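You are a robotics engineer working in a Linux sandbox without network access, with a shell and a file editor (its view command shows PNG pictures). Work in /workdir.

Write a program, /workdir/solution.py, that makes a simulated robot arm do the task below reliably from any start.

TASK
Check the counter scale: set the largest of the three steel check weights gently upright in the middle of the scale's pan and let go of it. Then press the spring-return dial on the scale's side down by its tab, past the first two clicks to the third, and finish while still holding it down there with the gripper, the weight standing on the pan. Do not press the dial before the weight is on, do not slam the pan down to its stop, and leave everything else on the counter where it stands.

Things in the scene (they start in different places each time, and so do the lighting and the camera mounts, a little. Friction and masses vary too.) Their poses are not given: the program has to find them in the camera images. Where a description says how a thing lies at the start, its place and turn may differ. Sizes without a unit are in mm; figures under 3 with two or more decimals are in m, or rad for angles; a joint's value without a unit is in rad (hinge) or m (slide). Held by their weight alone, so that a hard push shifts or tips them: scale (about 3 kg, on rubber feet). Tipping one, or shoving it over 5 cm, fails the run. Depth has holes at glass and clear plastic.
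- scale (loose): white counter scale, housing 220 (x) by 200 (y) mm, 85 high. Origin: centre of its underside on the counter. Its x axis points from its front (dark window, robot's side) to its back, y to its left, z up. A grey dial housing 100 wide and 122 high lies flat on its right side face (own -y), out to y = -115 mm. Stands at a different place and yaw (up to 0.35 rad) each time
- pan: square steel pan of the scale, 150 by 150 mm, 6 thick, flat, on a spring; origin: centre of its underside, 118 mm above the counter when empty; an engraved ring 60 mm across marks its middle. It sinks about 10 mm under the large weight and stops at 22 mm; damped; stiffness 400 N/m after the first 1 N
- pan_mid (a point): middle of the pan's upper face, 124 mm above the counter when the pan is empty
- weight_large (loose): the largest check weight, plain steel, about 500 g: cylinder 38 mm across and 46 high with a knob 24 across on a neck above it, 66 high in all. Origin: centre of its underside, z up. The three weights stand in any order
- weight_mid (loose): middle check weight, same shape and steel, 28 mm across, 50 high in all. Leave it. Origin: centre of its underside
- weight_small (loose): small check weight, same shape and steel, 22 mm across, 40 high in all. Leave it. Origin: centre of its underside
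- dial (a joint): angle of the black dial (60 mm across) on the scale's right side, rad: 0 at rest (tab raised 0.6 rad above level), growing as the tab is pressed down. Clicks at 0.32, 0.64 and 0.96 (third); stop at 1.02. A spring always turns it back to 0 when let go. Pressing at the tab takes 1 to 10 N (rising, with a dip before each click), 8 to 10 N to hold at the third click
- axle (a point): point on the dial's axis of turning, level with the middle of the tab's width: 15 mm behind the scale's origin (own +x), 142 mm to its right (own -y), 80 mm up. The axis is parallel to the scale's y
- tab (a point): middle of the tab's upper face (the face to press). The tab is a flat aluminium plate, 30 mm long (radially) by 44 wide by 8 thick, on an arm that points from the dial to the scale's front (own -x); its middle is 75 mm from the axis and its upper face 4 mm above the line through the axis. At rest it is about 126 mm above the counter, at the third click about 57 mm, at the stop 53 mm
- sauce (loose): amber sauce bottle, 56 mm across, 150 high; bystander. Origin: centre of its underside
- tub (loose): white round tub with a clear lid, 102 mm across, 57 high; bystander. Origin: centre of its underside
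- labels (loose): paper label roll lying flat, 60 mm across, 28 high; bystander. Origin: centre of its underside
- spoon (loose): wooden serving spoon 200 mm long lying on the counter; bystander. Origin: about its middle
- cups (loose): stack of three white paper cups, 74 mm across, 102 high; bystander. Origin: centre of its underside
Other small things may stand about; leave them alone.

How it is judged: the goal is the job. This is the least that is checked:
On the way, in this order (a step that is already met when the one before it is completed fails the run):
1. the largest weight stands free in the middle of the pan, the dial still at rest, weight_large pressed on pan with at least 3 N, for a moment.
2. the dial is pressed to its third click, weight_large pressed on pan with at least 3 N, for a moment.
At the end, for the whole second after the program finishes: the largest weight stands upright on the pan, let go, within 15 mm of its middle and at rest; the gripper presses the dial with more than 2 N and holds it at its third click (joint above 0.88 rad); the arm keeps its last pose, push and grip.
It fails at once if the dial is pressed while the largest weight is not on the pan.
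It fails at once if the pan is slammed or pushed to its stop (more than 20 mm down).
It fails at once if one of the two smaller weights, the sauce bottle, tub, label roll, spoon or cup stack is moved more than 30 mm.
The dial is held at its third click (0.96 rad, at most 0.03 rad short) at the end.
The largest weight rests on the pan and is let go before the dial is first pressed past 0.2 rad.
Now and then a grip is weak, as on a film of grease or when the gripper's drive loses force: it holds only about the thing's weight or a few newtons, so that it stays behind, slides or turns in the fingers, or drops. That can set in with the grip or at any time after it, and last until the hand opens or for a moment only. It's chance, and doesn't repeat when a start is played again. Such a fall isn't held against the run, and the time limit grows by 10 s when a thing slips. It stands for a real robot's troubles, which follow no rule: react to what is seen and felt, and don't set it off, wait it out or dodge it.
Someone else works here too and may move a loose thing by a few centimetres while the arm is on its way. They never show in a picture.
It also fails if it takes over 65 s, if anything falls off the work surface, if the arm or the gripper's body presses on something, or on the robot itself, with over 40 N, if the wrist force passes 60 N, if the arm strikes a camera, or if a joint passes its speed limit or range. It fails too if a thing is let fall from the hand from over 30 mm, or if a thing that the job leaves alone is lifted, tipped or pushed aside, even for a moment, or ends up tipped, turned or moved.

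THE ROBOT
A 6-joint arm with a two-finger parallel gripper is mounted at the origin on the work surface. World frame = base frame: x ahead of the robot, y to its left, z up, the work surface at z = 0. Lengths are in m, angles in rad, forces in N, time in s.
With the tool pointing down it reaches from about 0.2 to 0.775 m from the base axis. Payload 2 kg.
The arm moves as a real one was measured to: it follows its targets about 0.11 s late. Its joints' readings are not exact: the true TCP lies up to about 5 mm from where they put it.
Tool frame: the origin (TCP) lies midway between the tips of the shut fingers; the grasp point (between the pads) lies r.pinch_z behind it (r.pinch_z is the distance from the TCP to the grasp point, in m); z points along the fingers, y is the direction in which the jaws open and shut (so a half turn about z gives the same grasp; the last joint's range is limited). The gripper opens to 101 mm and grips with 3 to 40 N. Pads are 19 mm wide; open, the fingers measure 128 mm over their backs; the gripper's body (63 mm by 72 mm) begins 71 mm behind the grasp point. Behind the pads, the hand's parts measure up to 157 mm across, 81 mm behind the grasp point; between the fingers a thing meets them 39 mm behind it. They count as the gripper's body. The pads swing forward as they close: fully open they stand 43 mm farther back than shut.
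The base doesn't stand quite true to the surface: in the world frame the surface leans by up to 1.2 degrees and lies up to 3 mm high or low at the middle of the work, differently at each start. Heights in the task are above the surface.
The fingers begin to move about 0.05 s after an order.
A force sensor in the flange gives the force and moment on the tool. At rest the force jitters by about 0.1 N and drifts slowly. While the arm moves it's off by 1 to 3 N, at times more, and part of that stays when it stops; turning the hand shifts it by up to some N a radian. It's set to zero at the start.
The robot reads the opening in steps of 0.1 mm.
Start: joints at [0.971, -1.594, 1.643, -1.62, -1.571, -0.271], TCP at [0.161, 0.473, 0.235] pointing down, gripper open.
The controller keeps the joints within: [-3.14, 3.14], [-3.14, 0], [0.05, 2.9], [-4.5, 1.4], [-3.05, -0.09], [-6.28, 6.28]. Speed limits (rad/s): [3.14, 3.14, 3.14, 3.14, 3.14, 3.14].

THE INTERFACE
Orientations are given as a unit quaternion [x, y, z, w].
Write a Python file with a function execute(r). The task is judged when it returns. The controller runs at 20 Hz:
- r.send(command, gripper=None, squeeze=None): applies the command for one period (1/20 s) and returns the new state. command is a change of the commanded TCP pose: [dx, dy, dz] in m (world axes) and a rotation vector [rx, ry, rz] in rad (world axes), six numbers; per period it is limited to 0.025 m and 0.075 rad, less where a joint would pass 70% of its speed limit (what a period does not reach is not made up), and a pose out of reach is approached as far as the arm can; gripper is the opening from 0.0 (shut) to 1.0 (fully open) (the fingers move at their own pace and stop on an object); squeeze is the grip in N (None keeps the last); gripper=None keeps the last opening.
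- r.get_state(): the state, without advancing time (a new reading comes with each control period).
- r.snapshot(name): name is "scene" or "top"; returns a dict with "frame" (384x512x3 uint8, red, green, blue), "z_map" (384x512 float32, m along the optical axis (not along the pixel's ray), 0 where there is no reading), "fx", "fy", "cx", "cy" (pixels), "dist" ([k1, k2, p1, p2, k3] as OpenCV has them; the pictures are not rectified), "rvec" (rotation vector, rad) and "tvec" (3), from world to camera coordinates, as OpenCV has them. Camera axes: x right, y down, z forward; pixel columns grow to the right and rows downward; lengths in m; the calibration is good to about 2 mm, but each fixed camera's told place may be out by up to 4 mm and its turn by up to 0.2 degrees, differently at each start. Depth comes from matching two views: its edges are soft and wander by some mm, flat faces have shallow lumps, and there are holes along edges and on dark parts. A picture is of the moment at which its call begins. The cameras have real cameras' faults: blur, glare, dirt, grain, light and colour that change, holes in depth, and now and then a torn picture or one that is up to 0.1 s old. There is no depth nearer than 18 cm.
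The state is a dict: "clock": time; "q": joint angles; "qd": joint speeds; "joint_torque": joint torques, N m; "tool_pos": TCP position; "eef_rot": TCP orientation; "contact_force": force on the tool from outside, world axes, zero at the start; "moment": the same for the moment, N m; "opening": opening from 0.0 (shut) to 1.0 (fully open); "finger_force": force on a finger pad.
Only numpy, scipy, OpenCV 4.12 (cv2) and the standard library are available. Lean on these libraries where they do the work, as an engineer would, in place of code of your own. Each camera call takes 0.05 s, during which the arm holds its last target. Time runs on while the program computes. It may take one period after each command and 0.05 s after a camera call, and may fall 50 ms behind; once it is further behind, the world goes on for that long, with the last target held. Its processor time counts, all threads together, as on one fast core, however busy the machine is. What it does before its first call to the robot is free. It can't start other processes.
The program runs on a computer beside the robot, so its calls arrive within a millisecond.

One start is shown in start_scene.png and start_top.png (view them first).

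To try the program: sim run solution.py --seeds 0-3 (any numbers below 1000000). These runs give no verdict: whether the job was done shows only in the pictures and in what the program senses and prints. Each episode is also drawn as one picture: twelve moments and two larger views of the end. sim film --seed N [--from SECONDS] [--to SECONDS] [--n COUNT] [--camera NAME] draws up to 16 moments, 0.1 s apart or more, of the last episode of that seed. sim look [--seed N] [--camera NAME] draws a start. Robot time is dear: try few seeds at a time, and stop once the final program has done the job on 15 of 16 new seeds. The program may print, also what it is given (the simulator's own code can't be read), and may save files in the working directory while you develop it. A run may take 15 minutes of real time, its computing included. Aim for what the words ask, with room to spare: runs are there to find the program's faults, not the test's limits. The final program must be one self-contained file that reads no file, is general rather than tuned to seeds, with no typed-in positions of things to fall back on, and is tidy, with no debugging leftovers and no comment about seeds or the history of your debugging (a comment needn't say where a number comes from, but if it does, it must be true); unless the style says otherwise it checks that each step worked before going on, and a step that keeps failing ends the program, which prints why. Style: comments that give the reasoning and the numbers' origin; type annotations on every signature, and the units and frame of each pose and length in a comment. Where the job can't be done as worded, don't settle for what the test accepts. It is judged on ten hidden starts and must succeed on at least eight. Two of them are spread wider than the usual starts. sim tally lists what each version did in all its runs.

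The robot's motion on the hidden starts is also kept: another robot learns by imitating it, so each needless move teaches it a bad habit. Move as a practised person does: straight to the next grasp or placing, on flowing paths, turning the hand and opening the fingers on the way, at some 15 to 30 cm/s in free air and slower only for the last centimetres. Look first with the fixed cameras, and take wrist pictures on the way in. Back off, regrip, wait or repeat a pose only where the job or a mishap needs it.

View /workdir/start_scene.png

View /workdir/start_top.png

```bash
cd /workdir; ls -la; sim --help; sim run --help; sim look --help; sim film --help; python3 -c "import numpy,scipy,cv2;print(numpy.__version__,scipy.__version__,cv2.__version__)"; nproc
```

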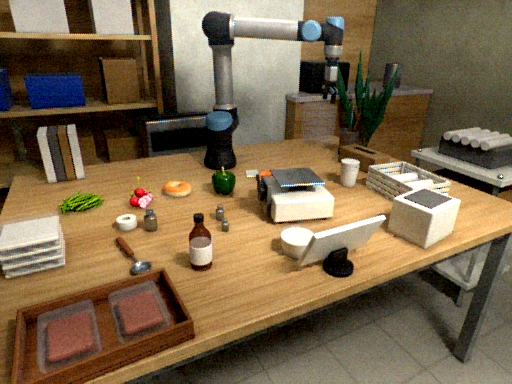

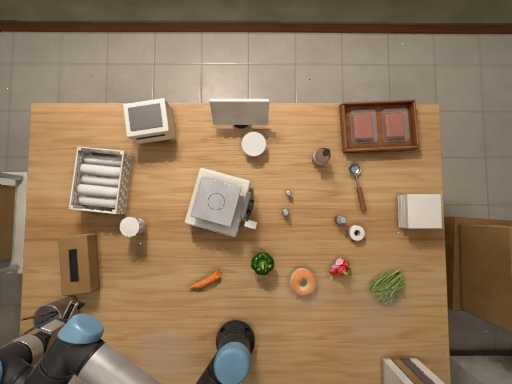

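```text
total 576
drwxr-xr-x  3 agent agent   4096 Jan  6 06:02 .
drwxr-xr-x 23 root  root    4096 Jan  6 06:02 ..
drwxr-xr-x  2 agent agent   4096 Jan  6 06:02 pics
-rw-r--r--  1 agent agent 370501 Jan  1  1970 start_scene.png
-rw-r--r--  1 agent agent 202228 Jan  1  1970 start_top.png
usage: sim [-h] {run,look,film,tally} ...

positional arguments:
  {run,look,film,tally}

options:
  -h, --help            show this help message and exit
usage: sim run [-h] [--seeds SEEDS] [--film] program

positional arguments:
  program

options:
  -h, --help     show this help message and exit
  --seeds SEEDS
  --film
usage: sim look [-h] [--seed SEED] [--camera CAMERA]

options:
  -h, --help       show this help message and exit
  --seed SEED
  --camera CAMERA
usage: sim film [-h] [--seed SEED] [--from START] [--to STOP] [--n N]
                [--camera CAMERA]

options:
  -h, --help       show this help message and exit
  --seed SEED
  --from START
  --to STOP
  --n N
  --camera CAMERA
2.3.5 1.16.1 4.12.0
4
```

```bash
cd /workdir; mkdir -p data; cat > cap.py <<'E'
import numpy as np, pickle, os, time
def execute(r):
    d={}
    d['state']=r.get_state(); d['pinch']=r.pinch_z
    d['top']=[r.snapshot('top') for _ in range(3)]
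    d['scene']=[r.snapshot('scene') for _ in range(3)]
    n=len(os.listdir('/workdir/data'))
    pickle.dump(d,open(f'/workdir/data/c{n}.pkl','wb'))
    print(n,d['state'],r.pinch_z,[a for a in dir(r) if a[0]!='_'])
    for c in('top','scene'): print({k:v for k,v in d[c][0].items() if k not in('frame','z_map')})
E
time sim run cap.py --seeds 0-1; ls data pics
```

```text
seed 0: ran (1.6 s)
  peaks (forces smoothed over 0.04 s; joint_speed as a share of its limit): {'wrist_N': 0.03, 'joint_speed': 0.0}
  printed:
    0 {'clock': 0.0, 'q': array([ 0.970692, -1.593912,  1.643424, -1.6203  , -1.5708  , -0.271332]), 'qd': array([ 1.54501245e-03, -1.01516090e-03, -3.77713841e-03, -9.58240491e-04,
           -2.79672601e-03,  3.25232712e-05]), 'joint_torque': array([ 3.56457153e-02, -2.15646177e+01, -2.24964799e+01, -2.45109674e+00,
           -2.28217474e-02,  2.08327902e-02]), 'tool_pos': array([0.16144005, 0.4732034 , 0.23498785]), 'eef_rot': array([ 8.13290032e-01,  5.81858508e-01, -3.28222372e-06,  3.15182403e-06]), 'contact_force': array([0., 0., 0.]), 'moment': array([-5.11991559e-05, -7.20388480e-04,  4.35770483e-04]), 'finger_force': 0.0, 'opening': 1.0} 0.015 ['Unreachable', 'get_state', 'pinch_z', 'send', 'snapshot']
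    {'fx': 312.04, 'fy': 311.72800000000007, 'cx': 257.044, 'cy': 192.276, 'dist': array([-5.334e-02,  6.130e-02,  9.000e-05,  2.300e-04, -2.032e-02]), 'rvec': array([ 2.17709893, -2.19069175,  0.06232414]), 'tvec': array([-0.08458883,  0.57188789,  1.20452488])}
    {'fx': 345.69066666666663, 'fy': 345.25333333333333, 'cx': 259.22266666666667, 'cy': 191.72933333333333, 'dist': array([-0.0562 ,  0.06441,  0.0006 ,  0.00081, -0.02084]), 'rvec': array([ 1.79443148,  1.05934886, -0.64846904]), 'tvec': array([-0.20893669, -0.14341058,  1.60849677])}
seed 1: ran (1.6 s)
  peaks (forces smoothed over 0.04 s; joint_speed as a share of its limit): {'wrist_N': 0.02, 'joint_speed': 0.0}
  printed:
    1 {'clock': 0.0, 'q': array([ 0.970704, -1.593888,  1.6434  , -1.620312, -1.5708  , -0.271296]), 'qd': array([-0.00050033,  0.00070671, -0.00290244, -0.00039255,  0.00370439,
            0.00282761]), 'joint_torque': array([ -0.40160031, -20.82241935, -22.51879566,  -2.47593642,
             0.0235685 ,   0.04848282]), 'tool_pos': array([0.16144239, 0.47321706, 0.23498929]), 'eef_rot': array([8.13297015e-01, 5.81848748e-01, 2.35469694e-06, 1.09618437e-06]), 'contact_force': array([0., 0., 0.]), 'moment': array([0.00834971, 0.00556615, 0.00314626]), 'finger_force': 0.0, 'opening': 1.0} 0.015 ['Unreachable', 'get_state', 'pinch_z', 'send', 'snapshot']
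    {'fx': 312.04, 'fy': 311.72800000000007, 'cx': 257.044, 'cy': 192.276, 'dist': array([-5.334e-02,  6.130e-02,  9.000e-05,  2.300e-04, -2.032e-02]), 'rvec': array([ 2.169654  , -2.21394296,  0.06618889]), 'tvec': array([-0.06402166,  0.57161495,  1.22810695])}
    {'fx': 345.69066666666663, 'fy': 345.25333333333333, 'cx': 259.22266666666667, 'cy': 191.72933333333333, 'dist': array([-0.0562 ,  0.06441,  0.0006 ,  0.00081, -0.02084]), 'rvec': array([ 1.77535295,  1.01019213, -0.66503213]), 'tvec': array([-0.22787896, -0.12223405,  1.60614744])}
2 run
data:
c0.pkl
c1.pkl

pics:

real	0m19.528s
user	0m0.050s
sys	0m0.036s
```

```bash
cd /workdir; sim run cap.py --seeds 2-11 | grep -c ran; ls data pics; cat > view.py <<'E'
import pickle,numpy as np,cv2,sys
T=[];S=[]
for n in range(12):
    d=pickle.load(open(f'data/c{n}.pkl','rb'))
    T.append(d['top'][0]['frame'][...,::-1]);S.append(d['scene'][0]['frame'][...,::-1])
g=lambda L:np.vstack([np.hstack(L[i:i+3]) for i in range(0,12,3)])
cv2.imwrite('pics/T.png',g(T));cv2.imwrite('pics/S.png',g(S))
E
python3 view.py
```

View /workdir/pics/T.png

View /workdir/pics/S.png

```text
10
data:
c0.pkl
c1.pkl
c10.pkl
c11.pkl
c2.pkl
c3.pkl
c4.pkl
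c5.pkl
c6.pkl
c7.pkl
c8.pkl
c9.pkl

pics:
```

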